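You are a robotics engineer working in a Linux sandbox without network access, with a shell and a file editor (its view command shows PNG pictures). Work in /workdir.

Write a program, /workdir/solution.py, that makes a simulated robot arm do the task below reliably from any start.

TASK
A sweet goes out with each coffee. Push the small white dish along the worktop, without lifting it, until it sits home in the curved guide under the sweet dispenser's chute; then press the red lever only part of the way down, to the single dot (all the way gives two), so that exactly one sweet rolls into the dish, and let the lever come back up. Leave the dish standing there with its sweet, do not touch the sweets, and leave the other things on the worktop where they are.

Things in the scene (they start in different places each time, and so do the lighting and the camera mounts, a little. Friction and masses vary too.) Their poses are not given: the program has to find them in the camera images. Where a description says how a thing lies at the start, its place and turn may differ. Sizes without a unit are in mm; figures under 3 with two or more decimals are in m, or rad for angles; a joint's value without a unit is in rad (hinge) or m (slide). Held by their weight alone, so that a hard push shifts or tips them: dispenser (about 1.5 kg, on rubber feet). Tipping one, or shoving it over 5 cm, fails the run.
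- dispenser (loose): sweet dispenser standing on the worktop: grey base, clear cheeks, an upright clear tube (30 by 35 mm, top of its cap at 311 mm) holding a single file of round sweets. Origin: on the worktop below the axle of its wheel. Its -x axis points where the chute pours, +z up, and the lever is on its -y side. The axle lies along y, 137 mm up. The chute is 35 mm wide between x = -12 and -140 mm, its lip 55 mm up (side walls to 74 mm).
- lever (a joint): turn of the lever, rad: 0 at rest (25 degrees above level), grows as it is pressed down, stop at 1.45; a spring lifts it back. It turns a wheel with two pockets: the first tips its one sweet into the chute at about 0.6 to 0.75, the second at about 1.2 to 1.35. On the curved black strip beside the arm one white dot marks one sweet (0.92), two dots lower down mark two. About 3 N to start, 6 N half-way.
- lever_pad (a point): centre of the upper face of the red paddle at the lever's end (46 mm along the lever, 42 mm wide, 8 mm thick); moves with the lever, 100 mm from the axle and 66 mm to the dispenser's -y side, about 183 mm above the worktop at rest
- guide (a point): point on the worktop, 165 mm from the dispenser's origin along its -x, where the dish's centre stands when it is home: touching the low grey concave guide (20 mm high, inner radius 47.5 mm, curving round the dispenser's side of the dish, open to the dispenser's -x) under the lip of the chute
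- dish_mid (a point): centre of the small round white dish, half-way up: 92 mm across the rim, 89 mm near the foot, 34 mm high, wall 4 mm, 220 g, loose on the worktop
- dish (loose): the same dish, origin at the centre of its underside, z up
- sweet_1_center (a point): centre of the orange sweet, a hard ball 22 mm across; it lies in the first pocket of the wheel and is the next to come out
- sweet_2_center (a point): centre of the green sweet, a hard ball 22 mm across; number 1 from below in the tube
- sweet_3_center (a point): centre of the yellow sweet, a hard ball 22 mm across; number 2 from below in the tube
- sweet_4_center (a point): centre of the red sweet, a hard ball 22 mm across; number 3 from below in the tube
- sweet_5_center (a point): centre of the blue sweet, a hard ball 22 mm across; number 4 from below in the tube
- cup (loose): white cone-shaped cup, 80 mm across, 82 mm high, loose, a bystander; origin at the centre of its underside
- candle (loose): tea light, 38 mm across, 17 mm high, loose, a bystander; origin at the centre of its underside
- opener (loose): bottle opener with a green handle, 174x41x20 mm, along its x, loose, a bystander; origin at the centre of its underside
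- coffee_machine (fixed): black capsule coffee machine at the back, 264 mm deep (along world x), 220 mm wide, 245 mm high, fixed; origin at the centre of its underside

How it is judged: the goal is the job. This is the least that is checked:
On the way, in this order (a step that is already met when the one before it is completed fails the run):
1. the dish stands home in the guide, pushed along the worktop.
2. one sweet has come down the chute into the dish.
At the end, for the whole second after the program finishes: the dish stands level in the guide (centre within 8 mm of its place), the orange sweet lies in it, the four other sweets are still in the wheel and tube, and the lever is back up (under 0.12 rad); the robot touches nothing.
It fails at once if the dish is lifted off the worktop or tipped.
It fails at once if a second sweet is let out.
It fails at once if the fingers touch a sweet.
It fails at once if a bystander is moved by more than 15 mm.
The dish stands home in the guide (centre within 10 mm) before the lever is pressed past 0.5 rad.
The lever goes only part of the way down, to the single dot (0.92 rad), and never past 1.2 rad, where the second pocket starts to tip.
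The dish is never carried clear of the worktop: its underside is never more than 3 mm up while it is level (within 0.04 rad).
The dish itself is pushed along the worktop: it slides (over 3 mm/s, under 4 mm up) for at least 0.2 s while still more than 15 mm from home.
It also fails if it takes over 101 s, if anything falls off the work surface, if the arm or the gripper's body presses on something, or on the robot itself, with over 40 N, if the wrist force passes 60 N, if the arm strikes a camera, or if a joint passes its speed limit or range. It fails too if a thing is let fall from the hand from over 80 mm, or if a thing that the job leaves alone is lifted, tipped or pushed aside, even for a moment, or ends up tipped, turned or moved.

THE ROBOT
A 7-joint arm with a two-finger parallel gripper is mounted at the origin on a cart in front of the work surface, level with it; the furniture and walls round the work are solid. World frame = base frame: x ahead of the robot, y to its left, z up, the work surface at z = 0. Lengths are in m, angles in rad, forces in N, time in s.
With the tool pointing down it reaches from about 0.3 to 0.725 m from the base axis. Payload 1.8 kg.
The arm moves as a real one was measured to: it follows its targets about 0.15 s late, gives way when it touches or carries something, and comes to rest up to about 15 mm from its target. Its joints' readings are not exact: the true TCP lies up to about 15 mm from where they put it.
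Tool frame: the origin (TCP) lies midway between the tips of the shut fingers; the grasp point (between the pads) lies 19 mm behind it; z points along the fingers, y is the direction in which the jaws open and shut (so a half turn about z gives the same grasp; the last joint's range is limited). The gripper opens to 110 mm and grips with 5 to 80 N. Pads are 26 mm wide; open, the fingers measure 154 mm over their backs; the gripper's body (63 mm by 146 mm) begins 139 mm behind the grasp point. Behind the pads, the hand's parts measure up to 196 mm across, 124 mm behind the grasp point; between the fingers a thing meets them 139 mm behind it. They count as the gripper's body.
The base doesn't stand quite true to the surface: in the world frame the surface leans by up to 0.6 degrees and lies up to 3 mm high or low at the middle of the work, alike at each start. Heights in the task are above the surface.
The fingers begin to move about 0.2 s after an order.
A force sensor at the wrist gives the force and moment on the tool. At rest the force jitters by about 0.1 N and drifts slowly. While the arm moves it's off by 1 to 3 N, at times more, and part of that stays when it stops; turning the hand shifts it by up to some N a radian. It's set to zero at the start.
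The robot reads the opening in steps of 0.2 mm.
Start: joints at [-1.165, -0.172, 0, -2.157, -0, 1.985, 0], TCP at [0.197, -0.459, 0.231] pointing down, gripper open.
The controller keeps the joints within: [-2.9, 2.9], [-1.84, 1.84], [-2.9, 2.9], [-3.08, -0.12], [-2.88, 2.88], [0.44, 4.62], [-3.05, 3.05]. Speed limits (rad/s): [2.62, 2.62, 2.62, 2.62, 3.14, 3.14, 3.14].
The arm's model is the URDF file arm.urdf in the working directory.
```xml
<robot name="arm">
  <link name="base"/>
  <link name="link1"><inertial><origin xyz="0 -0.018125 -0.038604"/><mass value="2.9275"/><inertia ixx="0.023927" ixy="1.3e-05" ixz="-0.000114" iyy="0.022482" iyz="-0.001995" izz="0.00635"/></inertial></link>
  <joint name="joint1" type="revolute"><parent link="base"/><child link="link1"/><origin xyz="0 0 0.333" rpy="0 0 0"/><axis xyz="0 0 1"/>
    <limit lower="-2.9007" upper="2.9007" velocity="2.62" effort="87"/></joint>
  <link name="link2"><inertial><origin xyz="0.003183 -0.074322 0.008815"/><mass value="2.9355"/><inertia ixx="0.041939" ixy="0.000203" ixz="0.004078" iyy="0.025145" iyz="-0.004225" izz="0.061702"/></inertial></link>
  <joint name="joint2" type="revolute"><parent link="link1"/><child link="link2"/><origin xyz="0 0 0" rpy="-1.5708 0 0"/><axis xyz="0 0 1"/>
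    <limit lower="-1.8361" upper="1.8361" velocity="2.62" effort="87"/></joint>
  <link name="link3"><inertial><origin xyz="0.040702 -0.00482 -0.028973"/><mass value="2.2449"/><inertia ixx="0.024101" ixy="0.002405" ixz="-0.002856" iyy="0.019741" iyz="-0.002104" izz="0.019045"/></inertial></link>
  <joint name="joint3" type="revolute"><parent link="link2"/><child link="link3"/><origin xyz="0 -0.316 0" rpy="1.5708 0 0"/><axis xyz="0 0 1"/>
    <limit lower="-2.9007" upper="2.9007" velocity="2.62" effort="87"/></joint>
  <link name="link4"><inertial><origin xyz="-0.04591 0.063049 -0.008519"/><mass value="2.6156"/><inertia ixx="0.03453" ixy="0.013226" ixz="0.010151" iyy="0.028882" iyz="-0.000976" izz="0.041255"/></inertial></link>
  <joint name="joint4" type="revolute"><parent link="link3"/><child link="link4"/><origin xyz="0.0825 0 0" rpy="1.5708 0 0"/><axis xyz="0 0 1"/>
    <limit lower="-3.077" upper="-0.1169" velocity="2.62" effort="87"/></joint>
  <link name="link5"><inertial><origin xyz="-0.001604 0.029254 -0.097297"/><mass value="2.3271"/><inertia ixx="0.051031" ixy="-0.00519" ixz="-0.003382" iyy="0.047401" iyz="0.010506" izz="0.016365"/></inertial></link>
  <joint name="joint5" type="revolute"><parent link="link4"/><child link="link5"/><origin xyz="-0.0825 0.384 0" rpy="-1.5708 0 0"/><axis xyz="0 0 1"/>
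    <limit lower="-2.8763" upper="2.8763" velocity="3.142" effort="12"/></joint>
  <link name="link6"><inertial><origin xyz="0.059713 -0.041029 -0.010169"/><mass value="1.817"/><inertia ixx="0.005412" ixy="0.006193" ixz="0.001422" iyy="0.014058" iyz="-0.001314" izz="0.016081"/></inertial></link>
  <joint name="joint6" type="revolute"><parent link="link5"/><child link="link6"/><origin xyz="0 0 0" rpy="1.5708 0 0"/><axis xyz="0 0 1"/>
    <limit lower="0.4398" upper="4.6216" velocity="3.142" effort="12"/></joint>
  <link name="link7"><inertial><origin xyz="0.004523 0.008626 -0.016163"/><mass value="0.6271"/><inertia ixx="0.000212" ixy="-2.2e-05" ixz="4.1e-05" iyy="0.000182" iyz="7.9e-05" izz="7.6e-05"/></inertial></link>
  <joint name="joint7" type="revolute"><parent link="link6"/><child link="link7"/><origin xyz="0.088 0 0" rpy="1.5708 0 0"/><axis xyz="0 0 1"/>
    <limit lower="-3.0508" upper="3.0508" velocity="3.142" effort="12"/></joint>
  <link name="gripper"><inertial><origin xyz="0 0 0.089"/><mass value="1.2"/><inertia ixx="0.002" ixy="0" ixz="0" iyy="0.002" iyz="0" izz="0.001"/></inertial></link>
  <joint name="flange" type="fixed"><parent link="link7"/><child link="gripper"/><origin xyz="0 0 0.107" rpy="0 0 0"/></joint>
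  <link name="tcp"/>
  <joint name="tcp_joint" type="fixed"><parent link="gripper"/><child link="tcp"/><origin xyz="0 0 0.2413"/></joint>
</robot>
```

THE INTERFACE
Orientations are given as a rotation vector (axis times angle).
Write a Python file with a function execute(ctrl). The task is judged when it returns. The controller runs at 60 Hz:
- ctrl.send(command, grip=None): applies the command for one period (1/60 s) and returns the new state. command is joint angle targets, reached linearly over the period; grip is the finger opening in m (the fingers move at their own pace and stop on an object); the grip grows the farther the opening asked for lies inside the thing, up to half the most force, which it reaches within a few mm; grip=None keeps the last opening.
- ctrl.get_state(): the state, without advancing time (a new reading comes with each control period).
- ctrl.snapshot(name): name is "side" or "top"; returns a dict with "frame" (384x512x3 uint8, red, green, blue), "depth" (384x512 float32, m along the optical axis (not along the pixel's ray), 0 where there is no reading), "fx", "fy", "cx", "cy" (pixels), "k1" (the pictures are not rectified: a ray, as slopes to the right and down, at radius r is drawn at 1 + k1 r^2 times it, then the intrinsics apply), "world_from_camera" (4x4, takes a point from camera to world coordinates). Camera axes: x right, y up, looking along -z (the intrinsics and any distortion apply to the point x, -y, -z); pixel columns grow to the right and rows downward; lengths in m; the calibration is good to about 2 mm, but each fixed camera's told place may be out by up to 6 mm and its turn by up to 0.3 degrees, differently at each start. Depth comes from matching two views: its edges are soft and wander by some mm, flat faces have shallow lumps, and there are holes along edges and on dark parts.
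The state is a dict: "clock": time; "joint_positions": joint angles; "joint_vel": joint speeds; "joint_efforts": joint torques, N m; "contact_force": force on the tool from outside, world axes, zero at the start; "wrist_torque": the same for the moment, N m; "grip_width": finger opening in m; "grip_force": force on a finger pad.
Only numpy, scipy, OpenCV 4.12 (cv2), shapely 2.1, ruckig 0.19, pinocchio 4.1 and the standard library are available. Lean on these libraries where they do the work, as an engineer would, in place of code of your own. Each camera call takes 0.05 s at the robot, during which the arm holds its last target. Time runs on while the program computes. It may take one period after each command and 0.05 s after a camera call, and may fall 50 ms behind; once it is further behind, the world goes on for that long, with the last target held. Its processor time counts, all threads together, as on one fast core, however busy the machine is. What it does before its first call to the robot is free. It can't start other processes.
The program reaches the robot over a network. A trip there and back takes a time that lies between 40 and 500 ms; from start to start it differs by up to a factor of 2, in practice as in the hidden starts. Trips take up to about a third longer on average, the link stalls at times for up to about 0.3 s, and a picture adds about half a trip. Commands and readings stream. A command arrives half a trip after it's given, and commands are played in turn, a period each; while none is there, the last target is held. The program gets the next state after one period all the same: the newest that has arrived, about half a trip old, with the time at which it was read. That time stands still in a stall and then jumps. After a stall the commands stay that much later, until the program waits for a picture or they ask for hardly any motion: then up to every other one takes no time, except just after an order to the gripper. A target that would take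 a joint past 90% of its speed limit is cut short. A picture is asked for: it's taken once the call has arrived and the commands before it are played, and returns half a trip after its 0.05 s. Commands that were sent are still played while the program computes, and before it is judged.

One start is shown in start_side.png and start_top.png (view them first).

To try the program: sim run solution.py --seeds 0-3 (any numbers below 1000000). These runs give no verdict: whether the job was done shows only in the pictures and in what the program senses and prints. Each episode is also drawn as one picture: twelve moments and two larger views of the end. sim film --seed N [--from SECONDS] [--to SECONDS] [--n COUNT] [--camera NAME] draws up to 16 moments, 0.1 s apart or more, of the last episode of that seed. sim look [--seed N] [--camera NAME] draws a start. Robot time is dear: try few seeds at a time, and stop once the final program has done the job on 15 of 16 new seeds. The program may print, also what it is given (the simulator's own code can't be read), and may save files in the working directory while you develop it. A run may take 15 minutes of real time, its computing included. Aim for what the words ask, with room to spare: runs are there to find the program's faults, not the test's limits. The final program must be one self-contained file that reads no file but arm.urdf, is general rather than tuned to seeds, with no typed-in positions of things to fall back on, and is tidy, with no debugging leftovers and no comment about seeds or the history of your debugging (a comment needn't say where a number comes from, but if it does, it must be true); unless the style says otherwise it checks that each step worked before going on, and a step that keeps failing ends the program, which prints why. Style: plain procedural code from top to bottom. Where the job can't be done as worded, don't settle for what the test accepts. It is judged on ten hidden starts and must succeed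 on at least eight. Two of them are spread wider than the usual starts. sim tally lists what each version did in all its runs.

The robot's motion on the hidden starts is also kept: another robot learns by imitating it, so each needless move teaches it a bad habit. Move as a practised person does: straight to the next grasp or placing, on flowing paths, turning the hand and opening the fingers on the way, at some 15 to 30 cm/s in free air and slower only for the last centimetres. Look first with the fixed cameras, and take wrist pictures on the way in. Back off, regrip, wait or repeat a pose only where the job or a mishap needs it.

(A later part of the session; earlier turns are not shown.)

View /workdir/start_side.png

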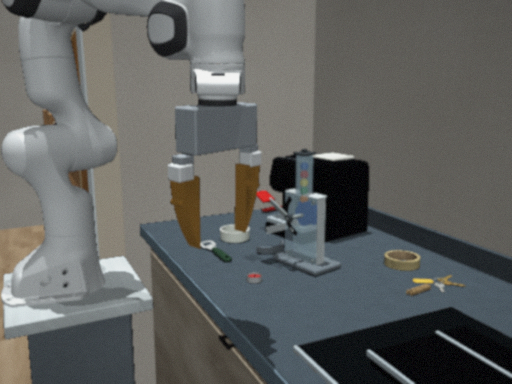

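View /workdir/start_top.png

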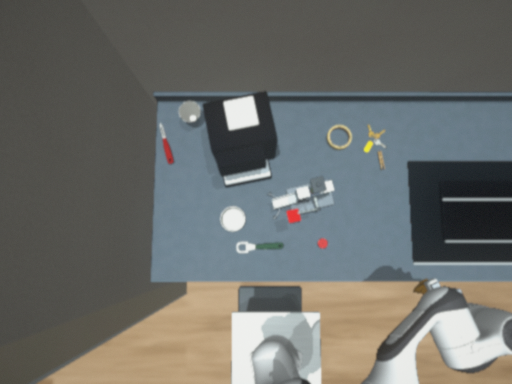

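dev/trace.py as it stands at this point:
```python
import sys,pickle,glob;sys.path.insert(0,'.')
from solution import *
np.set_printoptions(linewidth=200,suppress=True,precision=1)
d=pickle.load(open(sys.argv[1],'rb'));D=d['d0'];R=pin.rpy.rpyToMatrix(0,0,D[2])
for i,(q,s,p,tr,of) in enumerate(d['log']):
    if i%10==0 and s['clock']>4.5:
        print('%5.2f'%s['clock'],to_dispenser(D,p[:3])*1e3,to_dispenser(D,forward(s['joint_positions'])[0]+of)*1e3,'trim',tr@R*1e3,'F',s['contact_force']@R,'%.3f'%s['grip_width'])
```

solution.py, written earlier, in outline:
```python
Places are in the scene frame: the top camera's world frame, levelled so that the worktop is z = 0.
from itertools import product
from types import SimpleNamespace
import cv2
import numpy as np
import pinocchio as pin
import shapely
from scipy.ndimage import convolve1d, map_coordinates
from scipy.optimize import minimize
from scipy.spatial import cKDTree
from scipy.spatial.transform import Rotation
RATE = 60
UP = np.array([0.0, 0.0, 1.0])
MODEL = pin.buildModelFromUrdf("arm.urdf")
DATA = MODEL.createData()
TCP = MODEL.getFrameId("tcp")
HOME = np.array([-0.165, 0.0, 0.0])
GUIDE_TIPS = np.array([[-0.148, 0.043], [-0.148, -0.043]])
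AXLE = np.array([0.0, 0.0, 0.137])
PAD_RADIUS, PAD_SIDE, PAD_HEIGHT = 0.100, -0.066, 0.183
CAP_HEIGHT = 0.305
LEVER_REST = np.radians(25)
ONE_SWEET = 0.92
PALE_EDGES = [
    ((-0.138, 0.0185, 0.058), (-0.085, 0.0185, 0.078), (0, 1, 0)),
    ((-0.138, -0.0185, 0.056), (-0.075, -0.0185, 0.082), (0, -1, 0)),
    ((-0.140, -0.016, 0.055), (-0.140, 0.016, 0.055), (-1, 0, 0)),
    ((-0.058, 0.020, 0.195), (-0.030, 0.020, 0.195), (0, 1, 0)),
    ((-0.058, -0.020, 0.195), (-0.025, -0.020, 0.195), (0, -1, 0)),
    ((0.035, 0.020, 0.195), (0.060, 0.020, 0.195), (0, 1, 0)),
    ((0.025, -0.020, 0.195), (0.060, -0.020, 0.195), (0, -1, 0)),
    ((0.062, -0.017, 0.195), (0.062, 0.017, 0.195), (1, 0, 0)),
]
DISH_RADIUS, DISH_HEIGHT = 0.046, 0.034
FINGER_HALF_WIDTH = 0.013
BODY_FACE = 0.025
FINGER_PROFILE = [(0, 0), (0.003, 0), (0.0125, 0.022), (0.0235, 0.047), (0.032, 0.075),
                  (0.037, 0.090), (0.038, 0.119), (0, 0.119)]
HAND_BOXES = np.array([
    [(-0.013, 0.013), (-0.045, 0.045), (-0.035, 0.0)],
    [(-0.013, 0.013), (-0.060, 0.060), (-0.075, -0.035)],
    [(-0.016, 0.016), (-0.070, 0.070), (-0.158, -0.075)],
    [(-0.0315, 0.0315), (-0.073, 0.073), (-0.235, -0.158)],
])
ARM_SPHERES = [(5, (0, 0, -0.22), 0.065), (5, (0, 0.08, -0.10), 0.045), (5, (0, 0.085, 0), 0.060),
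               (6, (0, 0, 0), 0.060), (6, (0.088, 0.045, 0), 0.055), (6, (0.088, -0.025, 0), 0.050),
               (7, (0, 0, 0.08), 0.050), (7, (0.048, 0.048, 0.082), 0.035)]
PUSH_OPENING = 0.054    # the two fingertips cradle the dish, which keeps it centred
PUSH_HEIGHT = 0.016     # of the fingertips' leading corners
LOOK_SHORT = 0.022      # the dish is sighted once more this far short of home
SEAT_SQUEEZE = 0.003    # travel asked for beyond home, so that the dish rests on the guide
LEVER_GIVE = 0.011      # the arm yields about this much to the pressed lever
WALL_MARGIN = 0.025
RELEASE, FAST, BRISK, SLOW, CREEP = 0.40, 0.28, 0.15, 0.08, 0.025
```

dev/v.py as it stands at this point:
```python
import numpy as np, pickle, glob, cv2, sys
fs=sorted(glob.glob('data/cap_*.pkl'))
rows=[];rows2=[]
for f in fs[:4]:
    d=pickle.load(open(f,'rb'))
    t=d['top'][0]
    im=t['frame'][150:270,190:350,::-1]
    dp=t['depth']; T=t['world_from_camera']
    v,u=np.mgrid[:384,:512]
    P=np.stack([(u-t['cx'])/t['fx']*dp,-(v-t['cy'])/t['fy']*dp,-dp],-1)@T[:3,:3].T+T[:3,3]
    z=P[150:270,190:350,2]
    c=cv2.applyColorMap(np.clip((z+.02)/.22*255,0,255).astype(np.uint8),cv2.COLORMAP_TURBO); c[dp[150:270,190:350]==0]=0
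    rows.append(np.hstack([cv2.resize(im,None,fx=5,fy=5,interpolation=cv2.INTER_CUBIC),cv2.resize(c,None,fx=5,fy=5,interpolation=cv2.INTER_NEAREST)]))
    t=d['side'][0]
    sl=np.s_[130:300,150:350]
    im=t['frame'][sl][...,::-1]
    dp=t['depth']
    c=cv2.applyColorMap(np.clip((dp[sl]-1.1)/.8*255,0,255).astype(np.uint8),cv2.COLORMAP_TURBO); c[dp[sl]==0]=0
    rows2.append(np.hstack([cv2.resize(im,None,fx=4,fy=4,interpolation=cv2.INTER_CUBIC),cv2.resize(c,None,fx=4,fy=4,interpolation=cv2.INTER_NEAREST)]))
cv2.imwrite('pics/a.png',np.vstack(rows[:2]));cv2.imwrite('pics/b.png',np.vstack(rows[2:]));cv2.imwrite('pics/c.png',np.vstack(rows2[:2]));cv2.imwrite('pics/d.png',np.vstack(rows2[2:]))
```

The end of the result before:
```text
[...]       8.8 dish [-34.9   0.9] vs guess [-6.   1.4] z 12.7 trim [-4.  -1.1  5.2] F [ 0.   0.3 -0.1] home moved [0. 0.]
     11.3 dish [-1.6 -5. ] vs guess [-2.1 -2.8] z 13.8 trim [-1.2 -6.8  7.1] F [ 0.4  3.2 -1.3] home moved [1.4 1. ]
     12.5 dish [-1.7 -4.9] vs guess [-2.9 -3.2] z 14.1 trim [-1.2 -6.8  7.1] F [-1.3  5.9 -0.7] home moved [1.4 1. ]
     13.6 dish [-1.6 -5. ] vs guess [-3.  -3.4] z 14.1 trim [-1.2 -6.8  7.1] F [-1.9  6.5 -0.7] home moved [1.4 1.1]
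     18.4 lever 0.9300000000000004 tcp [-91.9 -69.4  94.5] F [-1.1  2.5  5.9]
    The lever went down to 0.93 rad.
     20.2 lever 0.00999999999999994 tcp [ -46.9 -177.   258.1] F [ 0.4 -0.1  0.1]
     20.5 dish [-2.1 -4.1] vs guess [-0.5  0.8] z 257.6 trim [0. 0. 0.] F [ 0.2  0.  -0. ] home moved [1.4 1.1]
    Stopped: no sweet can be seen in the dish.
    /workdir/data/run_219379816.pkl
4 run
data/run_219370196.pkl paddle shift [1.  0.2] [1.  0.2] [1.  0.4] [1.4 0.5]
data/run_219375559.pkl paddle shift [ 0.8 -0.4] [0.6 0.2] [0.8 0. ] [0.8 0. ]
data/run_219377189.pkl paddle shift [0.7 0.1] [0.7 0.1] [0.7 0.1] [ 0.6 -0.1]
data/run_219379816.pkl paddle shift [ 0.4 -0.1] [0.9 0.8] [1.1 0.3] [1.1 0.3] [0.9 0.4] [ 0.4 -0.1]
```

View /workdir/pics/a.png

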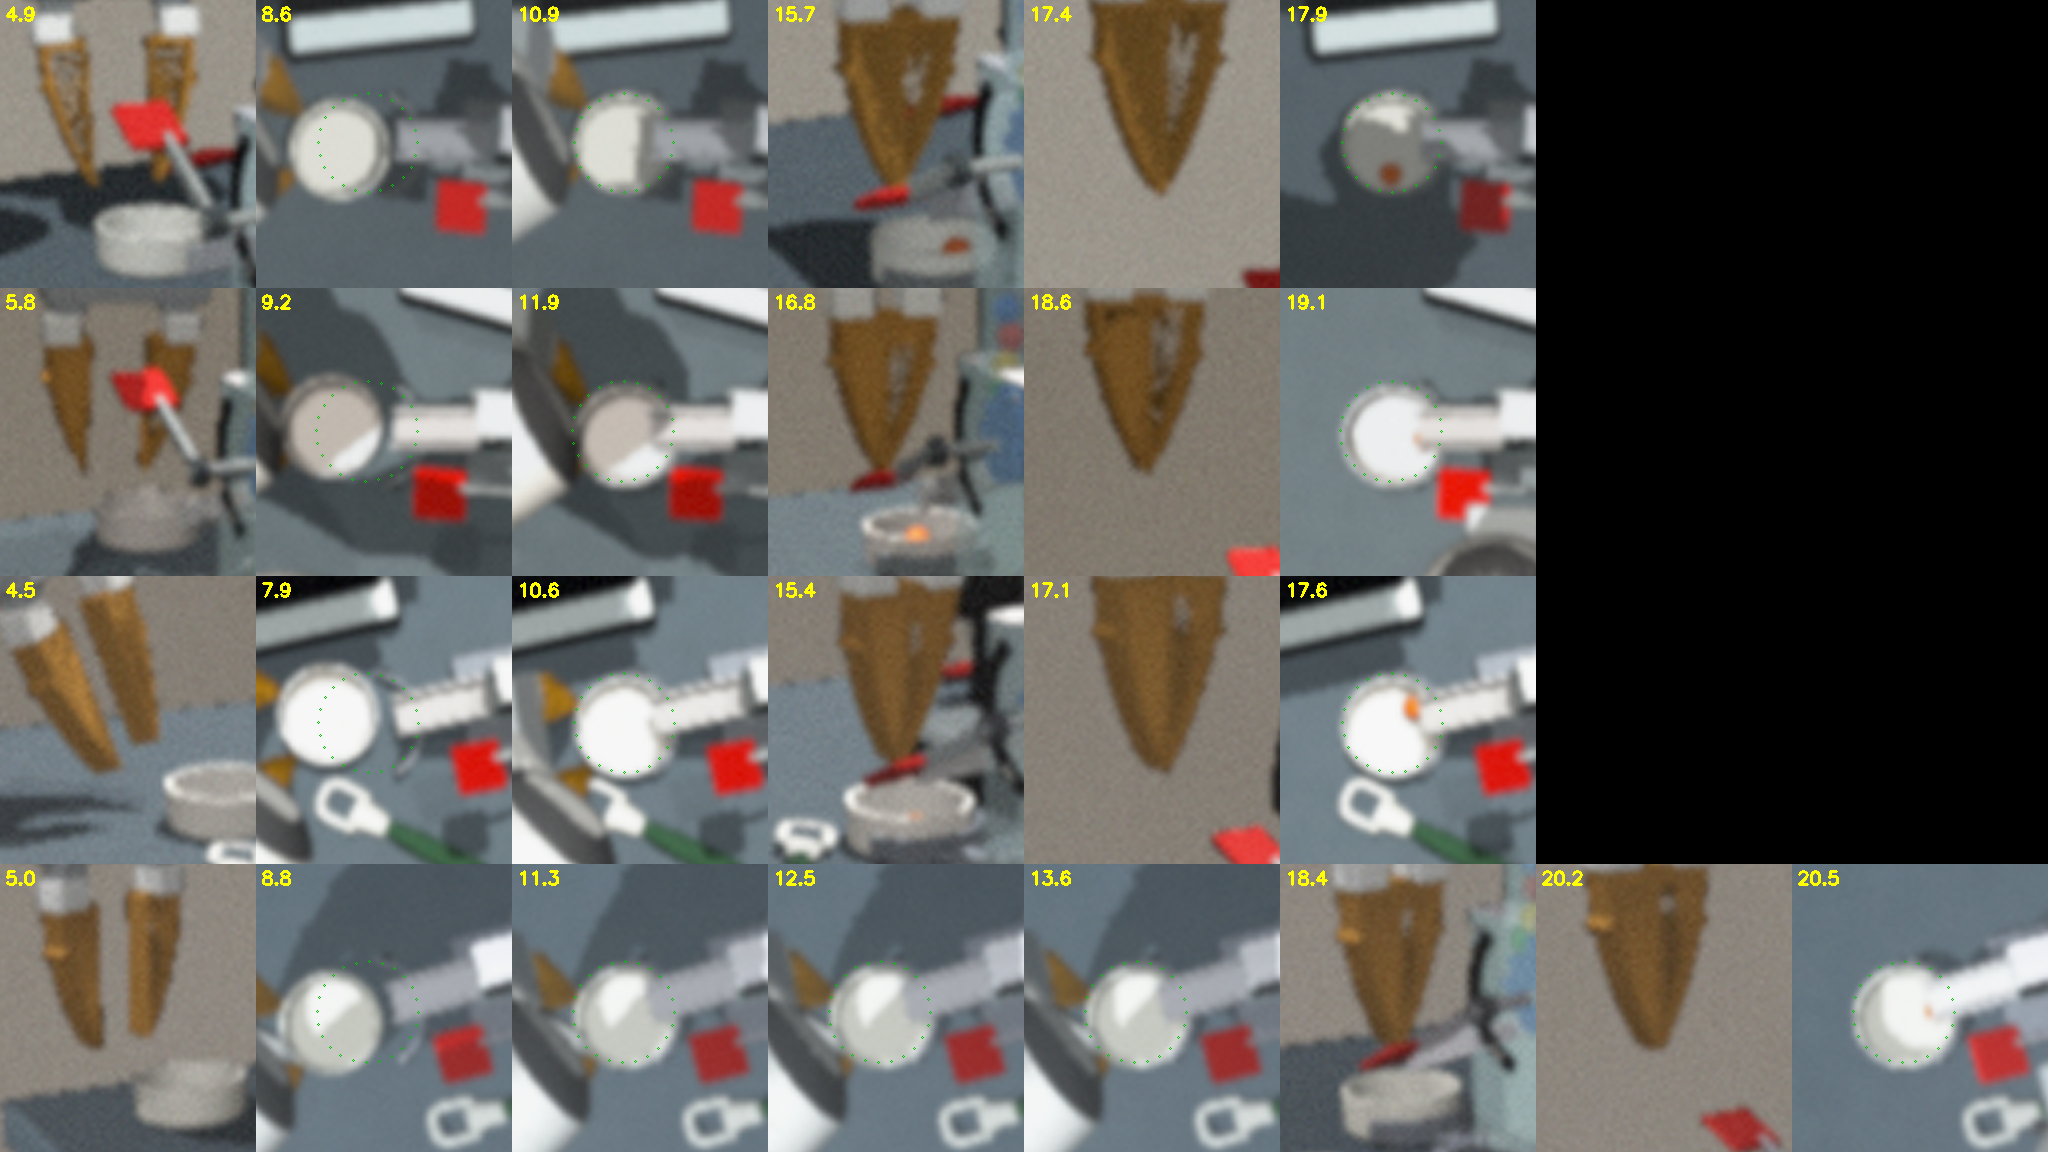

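```bash
cd /workdir; cat > dev/ov.py <<'E'
import sys,pickle,glob;sys.path.insert(0,'.')
from solution import *
class C:
    def snapshot(s,n):return s.t
rows=[]
gx,gy=np.meshgrid(np.arange(-.23,.08,1/3000),np.arange(.07,-.1,-1/3000))
for f in sys.argv[1:]:
    d=pickle.load(open(f,'rb'));ims=[];D=d['d0']
    for k in(0,-1):
        n,t,s,i=d['pics'][k];c=C();c.t=t;v=take_view(c,n,d['mounts'][n])
        uv=project(v,to_scene(D,np.stack([gx,gy,gx*0+.02],-1))).astype(np.float32)
        im=cv2.remap(t['frame'][...,::-1],uv[...,0],uv[...,1],cv2.INTER_CUBIC)
        def dots(P,col):
            for p in to_dispenser(D,point_at_height(v,project(v,P),.02)):cv2.circle(im,(int((p[0]+.23)*3000),int((.07-p[1])*3000)),1,col,-1)
        for a,b,_ in PALE_EDGES:dots(to_scene(D,np.linspace(a,b,12)),(0,200,0))
        a=np.linspace(-1.2,1.2,30)
        if k==0:im=cv2.convertScaleAbs(im,alpha=2,beta=-100);dots(to_scene(D,np.c_[-.167+.0495*np.cos(a),.0495*np.sin(a),a*0+.02]),(255,0,255))
        else:dots(rim_points(to_scene(D,HOME)),(0,200,0));dots(rim_points(fit_dish(v,d['dish'])),(0,0,255))
        P=paddle_corners(D,0)[[1,3,7,5,1]]
        for j in range(4):dots(np.linspace(P[j],P[j+1],10),(255,255,0))
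        ims.append(im)
    rows.append(np.hstack(ims))
cv2.imwrite('pics/a.png',np.vstack(rows))
E
python dev/ov.py data/run_219379816.pkl data/run_219375559.pkl data/run_219370196.pkl; python dev/trace.py data/run_219379816.pkl | sed -n 1,48p
```

View /workdir/pics/a.png

```text
 4.56 [-394.5  -39.4   66. ] [-385.5  -56.4   79.7] trim [0. 0. 0.] F [-1.   0.8 -1.1] 0.054
 5.17 [-398.2  -49.2   53.2] [-396.8  -53.4   53.6] trim [0.  0.  4.5] F [ 0.1  0.1 -0.4] 0.054
 5.34 [-397.5  -47.5   46.8] [-396.8  -53.5   53.6] trim [0.  0.  4.5] F [ 0.1  0.1 -0.3] 0.054
 5.50 [-396.2  -44.2   34.3] [-396.8  -53.5   53.6] trim [0.  0.  4.5] F [ 0.1 -0.  -0.2] 0.054
 5.67 [-394.7  -40.9   21.9] [-396.3  -53.3   53.2] trim [0.  0.  4.5] F [-0.1  0.2  0.3] 0.054
 5.82 [-389.7  -38.7   16.2] [-394.3  -52.8   46.8] trim [0.  0.  4.5] F [0.  0.5 0.2] 0.054
 6.00 [-381.8  -37.4   16. ] [-392.7  -50.    30.1] trim [0.  0.  4.5] F [ 0.2  0.1 -0.6] 0.054
 6.13 [-371.   -35.6   15.8] [-391.5  -48.2   20.2] trim [0.  0.  4.5] F [-0.  -0.  -0.8] 0.054
 6.33 [-358.   -33.2   15.6] [-388.3  -45.7   17.7] trim [-0.1  0.4  4.5] F [-0.5 -0.  -0.2] 0.054
 6.42 [-344.9  -30.3   15.3] [-384.3  -43.3   17.7] trim [-0.3  1.6  4.2] F [ 0.  -0.3 -0.2] 0.054
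 6.63 [-332.   -26.9   15.1] [-372.9  -38.1   16.9] trim [-0.4  2.5  3.9] F [-0.6  0.1  0.6] 0.054
 6.83 [-319.2  -23.3   14.8] [-361.5  -34.7   15.3] trim [-0.5  2.8  3.8] F [-0.4 -0.4  0.5] 0.054
 6.98 [-306.4  -19.5   14.6] [-353.8  -31.4   14.9] trim [-0.5  2.8  3.9] F [-1.1 -0.1  0.4] 0.054
 7.17 [-293.7  -15.7   14.3] [-339.1  -25.2   14.2] trim [-0.4  2.4  4. ] F [-0.7 -0.4  0.7] 0.054
 7.30 [-280.8  -12.    14.1] [-329.4  -21.4   13.8] trim [-0.3  1.6  4.3] F [-0.6 -0.1  0.6] 0.054
 7.51 [-268.    -8.6   13.9] [-314.7  -15.4   13.6] trim [-0.3  0.6  4.5] F [-0.8 -0.2 -0.5] 0.054
 7.66 [-255.    -5.5   13.6] [-304.   -11.2   13.4] trim [-0.2 -0.7  4.7] F [-1.   0.1  0. ] 0.054
 7.83 [-242.7   -3.1   13.4] [-290.9   -7.4   13.3] trim [-0.1 -2.2  4.9] F [-0.7  0.   0.4] 0.054
 7.99 [-237.7   -2.3   13.3] [-278.5   -5.2   13.2] trim [-0.1 -3.4  5.1] F [-0.2  0.   0.1] 0.054
 8.15 [-237.6   -2.3   13.3] [-266.    -3.5   13.1] trim [-0.  -4.2  5.2] F [-0.3  0.1 -0.6] 0.054
 8.78 [-249.8   -0.4   12.7] [-249.8   -0.4   12.7] trim [ 6.3 -4.6  5.8] F [-0.1  0.2 -0.1] 0.054
 8.97 [-249.3   -0.5   12.7] [-249.8   -0.4   12.7] trim [ 6.3 -4.6  5.8] F [-0.4  0.1  0. ] 0.054
 9.13 [-246.1   -0.5   12.7] [-249.8   -0.4   12.7] trim [ 6.3 -4.6  5.8] F [-0.3  0.2  0.1] 0.054
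 9.30 [-241.9   -0.6   12.7] [-249.8   -0.5   12.7] trim [ 6.3 -4.6  5.8] F [-0.3  0.3 -0.1] 0.054
 9.47 [-237.8   -0.7   12.7] [-249.1   -0.7   12.4] trim [ 6.3 -4.6  5.8] F [-0.8  0.   0.3] 0.054
 9.64 [-233.6   -0.8   12.7] [-244.5   -0.8   11.7] trim [ 6.3 -4.6  5.9] F [-0.5  0.1  0.1] 0.054
 9.79 [-229.4   -0.9   12.7] [-240.    -1.    11.4] trim [ 6.3 -4.5  6.2] F [-0.   0.3 -0.1] 0.054
 9.96 [-225.3   -1.1   12.7] [-237.3   -1.4   11.6] trim [ 6.3 -4.4  6.4] F [-0.6  0.5 -0.3] 0.054
10.13 [-221.1   -1.2   12.7] [-232.5   -2.    11.6] trim [ 6.2 -4.3  6.6] F [-0.3  0.4 -0.2] 0.054
10.29 [-216.9   -1.3   12.7] [-227.7   -2.4   11.9] trim [ 6.2 -4.   6.8] F [-0.3  0.3 -0.6] 0.054
10.44 [-213.2   -1.4   12.7] [-223.7   -2.9   12.1] trim [ 6.2 -3.7  7. ] F [-0.9  0.5 -0.5] 0.054
10.62 [-211.9   -1.4   12.7] [-219.    -3.2   12.4] trim [ 6.2 -3.3  7. ] F [-0.5  0.2 -0.8] 0.054
10.81 [-211.9   -1.4   12.7] [-214.    -3.4   12.8] trim [ 6.2 -3.1  7.1] F [-1.7  1.  -1. ] 0.054
11.33 [-211.9   -1.4   12.7] [-213.    -2.7   13.8] trim [ 6.2 -3.1  7.1] F [-3.   1.3 -1.3] 0.054
11.52 [-211.3   -0.7   12.7] [-213.    -2.7   13.8] trim [ 6.2 -3.1  7.1] F [-3.   1.5 -1.3] 0.054
11.70 [-209.1    1.6   12.7] [-213.    -2.7   13.8] trim [ 6.2 -3.1  7.1] F [-2.9  1.4 -1.4] 0.054
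11.83 [-208.4    2.3   12.7] [-212.9   -2.6   13.8] trim [ 6.2 -3.1  7.1] F [-3.3  1.4 -1.3] 0.054
12.02 [-208.4    2.3   12.7] [-212.4   -2.3   13.9] trim [ 6.2 -3.1  7.1] F [-5.5  0.9 -0.7] 0.054
12.60 [-208.4    2.3   12.7] [-212.3   -2.    14.1] trim [ 6.2 -3.1  7.1] F [-6.1  0.5 -0.8] 0.054
12.76 [-208.     2.6   12.7] [-212.3   -2.    14.1] trim [ 6.2 -3.1  7.1] F [-6.1  0.5 -0.8] 0.054
12.89 [-207.6    2.8   12.7] [-212.3   -2.    14.1] trim [ 6.2 -3.1  7.1] F [-6.1  0.4 -0.7] 0.054
13.09 [-207.6    2.8   12.7] [-212.2   -2.    14.1] trim [ 6.2 -3.1  7.1] F [-6.4  0.4 -0.7] 0.054
13.71 [-201.4   -0.3   19.8] [-212.2   -1.9   14.1] trim [0. 0. 0.] F [-6.8  0.1 -0.5] 0.054
13.91 [-204.5   -0.3   19.8] [-212.2   -1.9   14.1] trim [0. 0. 0.] F [-6.7  0.  -0.6] 0.054
14.07 [-215.8   -0.2   20.5] [-212.2   -1.9   14.1] trim [0. 0. 0.] F [-6.8  0.  -0.5] 0.054
14.23 [-223.2   -0.6   37.8] [-212.5   -1.9   14.1] trim [0. 0. 0.] F [-4.8  0.1 -0.9] 0.054
14.41 [-222.2   -2.6   73.7] [-214.8   -2.2   14.2] trim [0. 0. 0.] F [ 0.6 -0.1 -0.7] 0.054
14.55 [-216.9   -6.8  110.3] [-221.8    1.8   18.8] trim [0. 0. 0.] F [-0.4 -0.9 -2. ] 0.054
```

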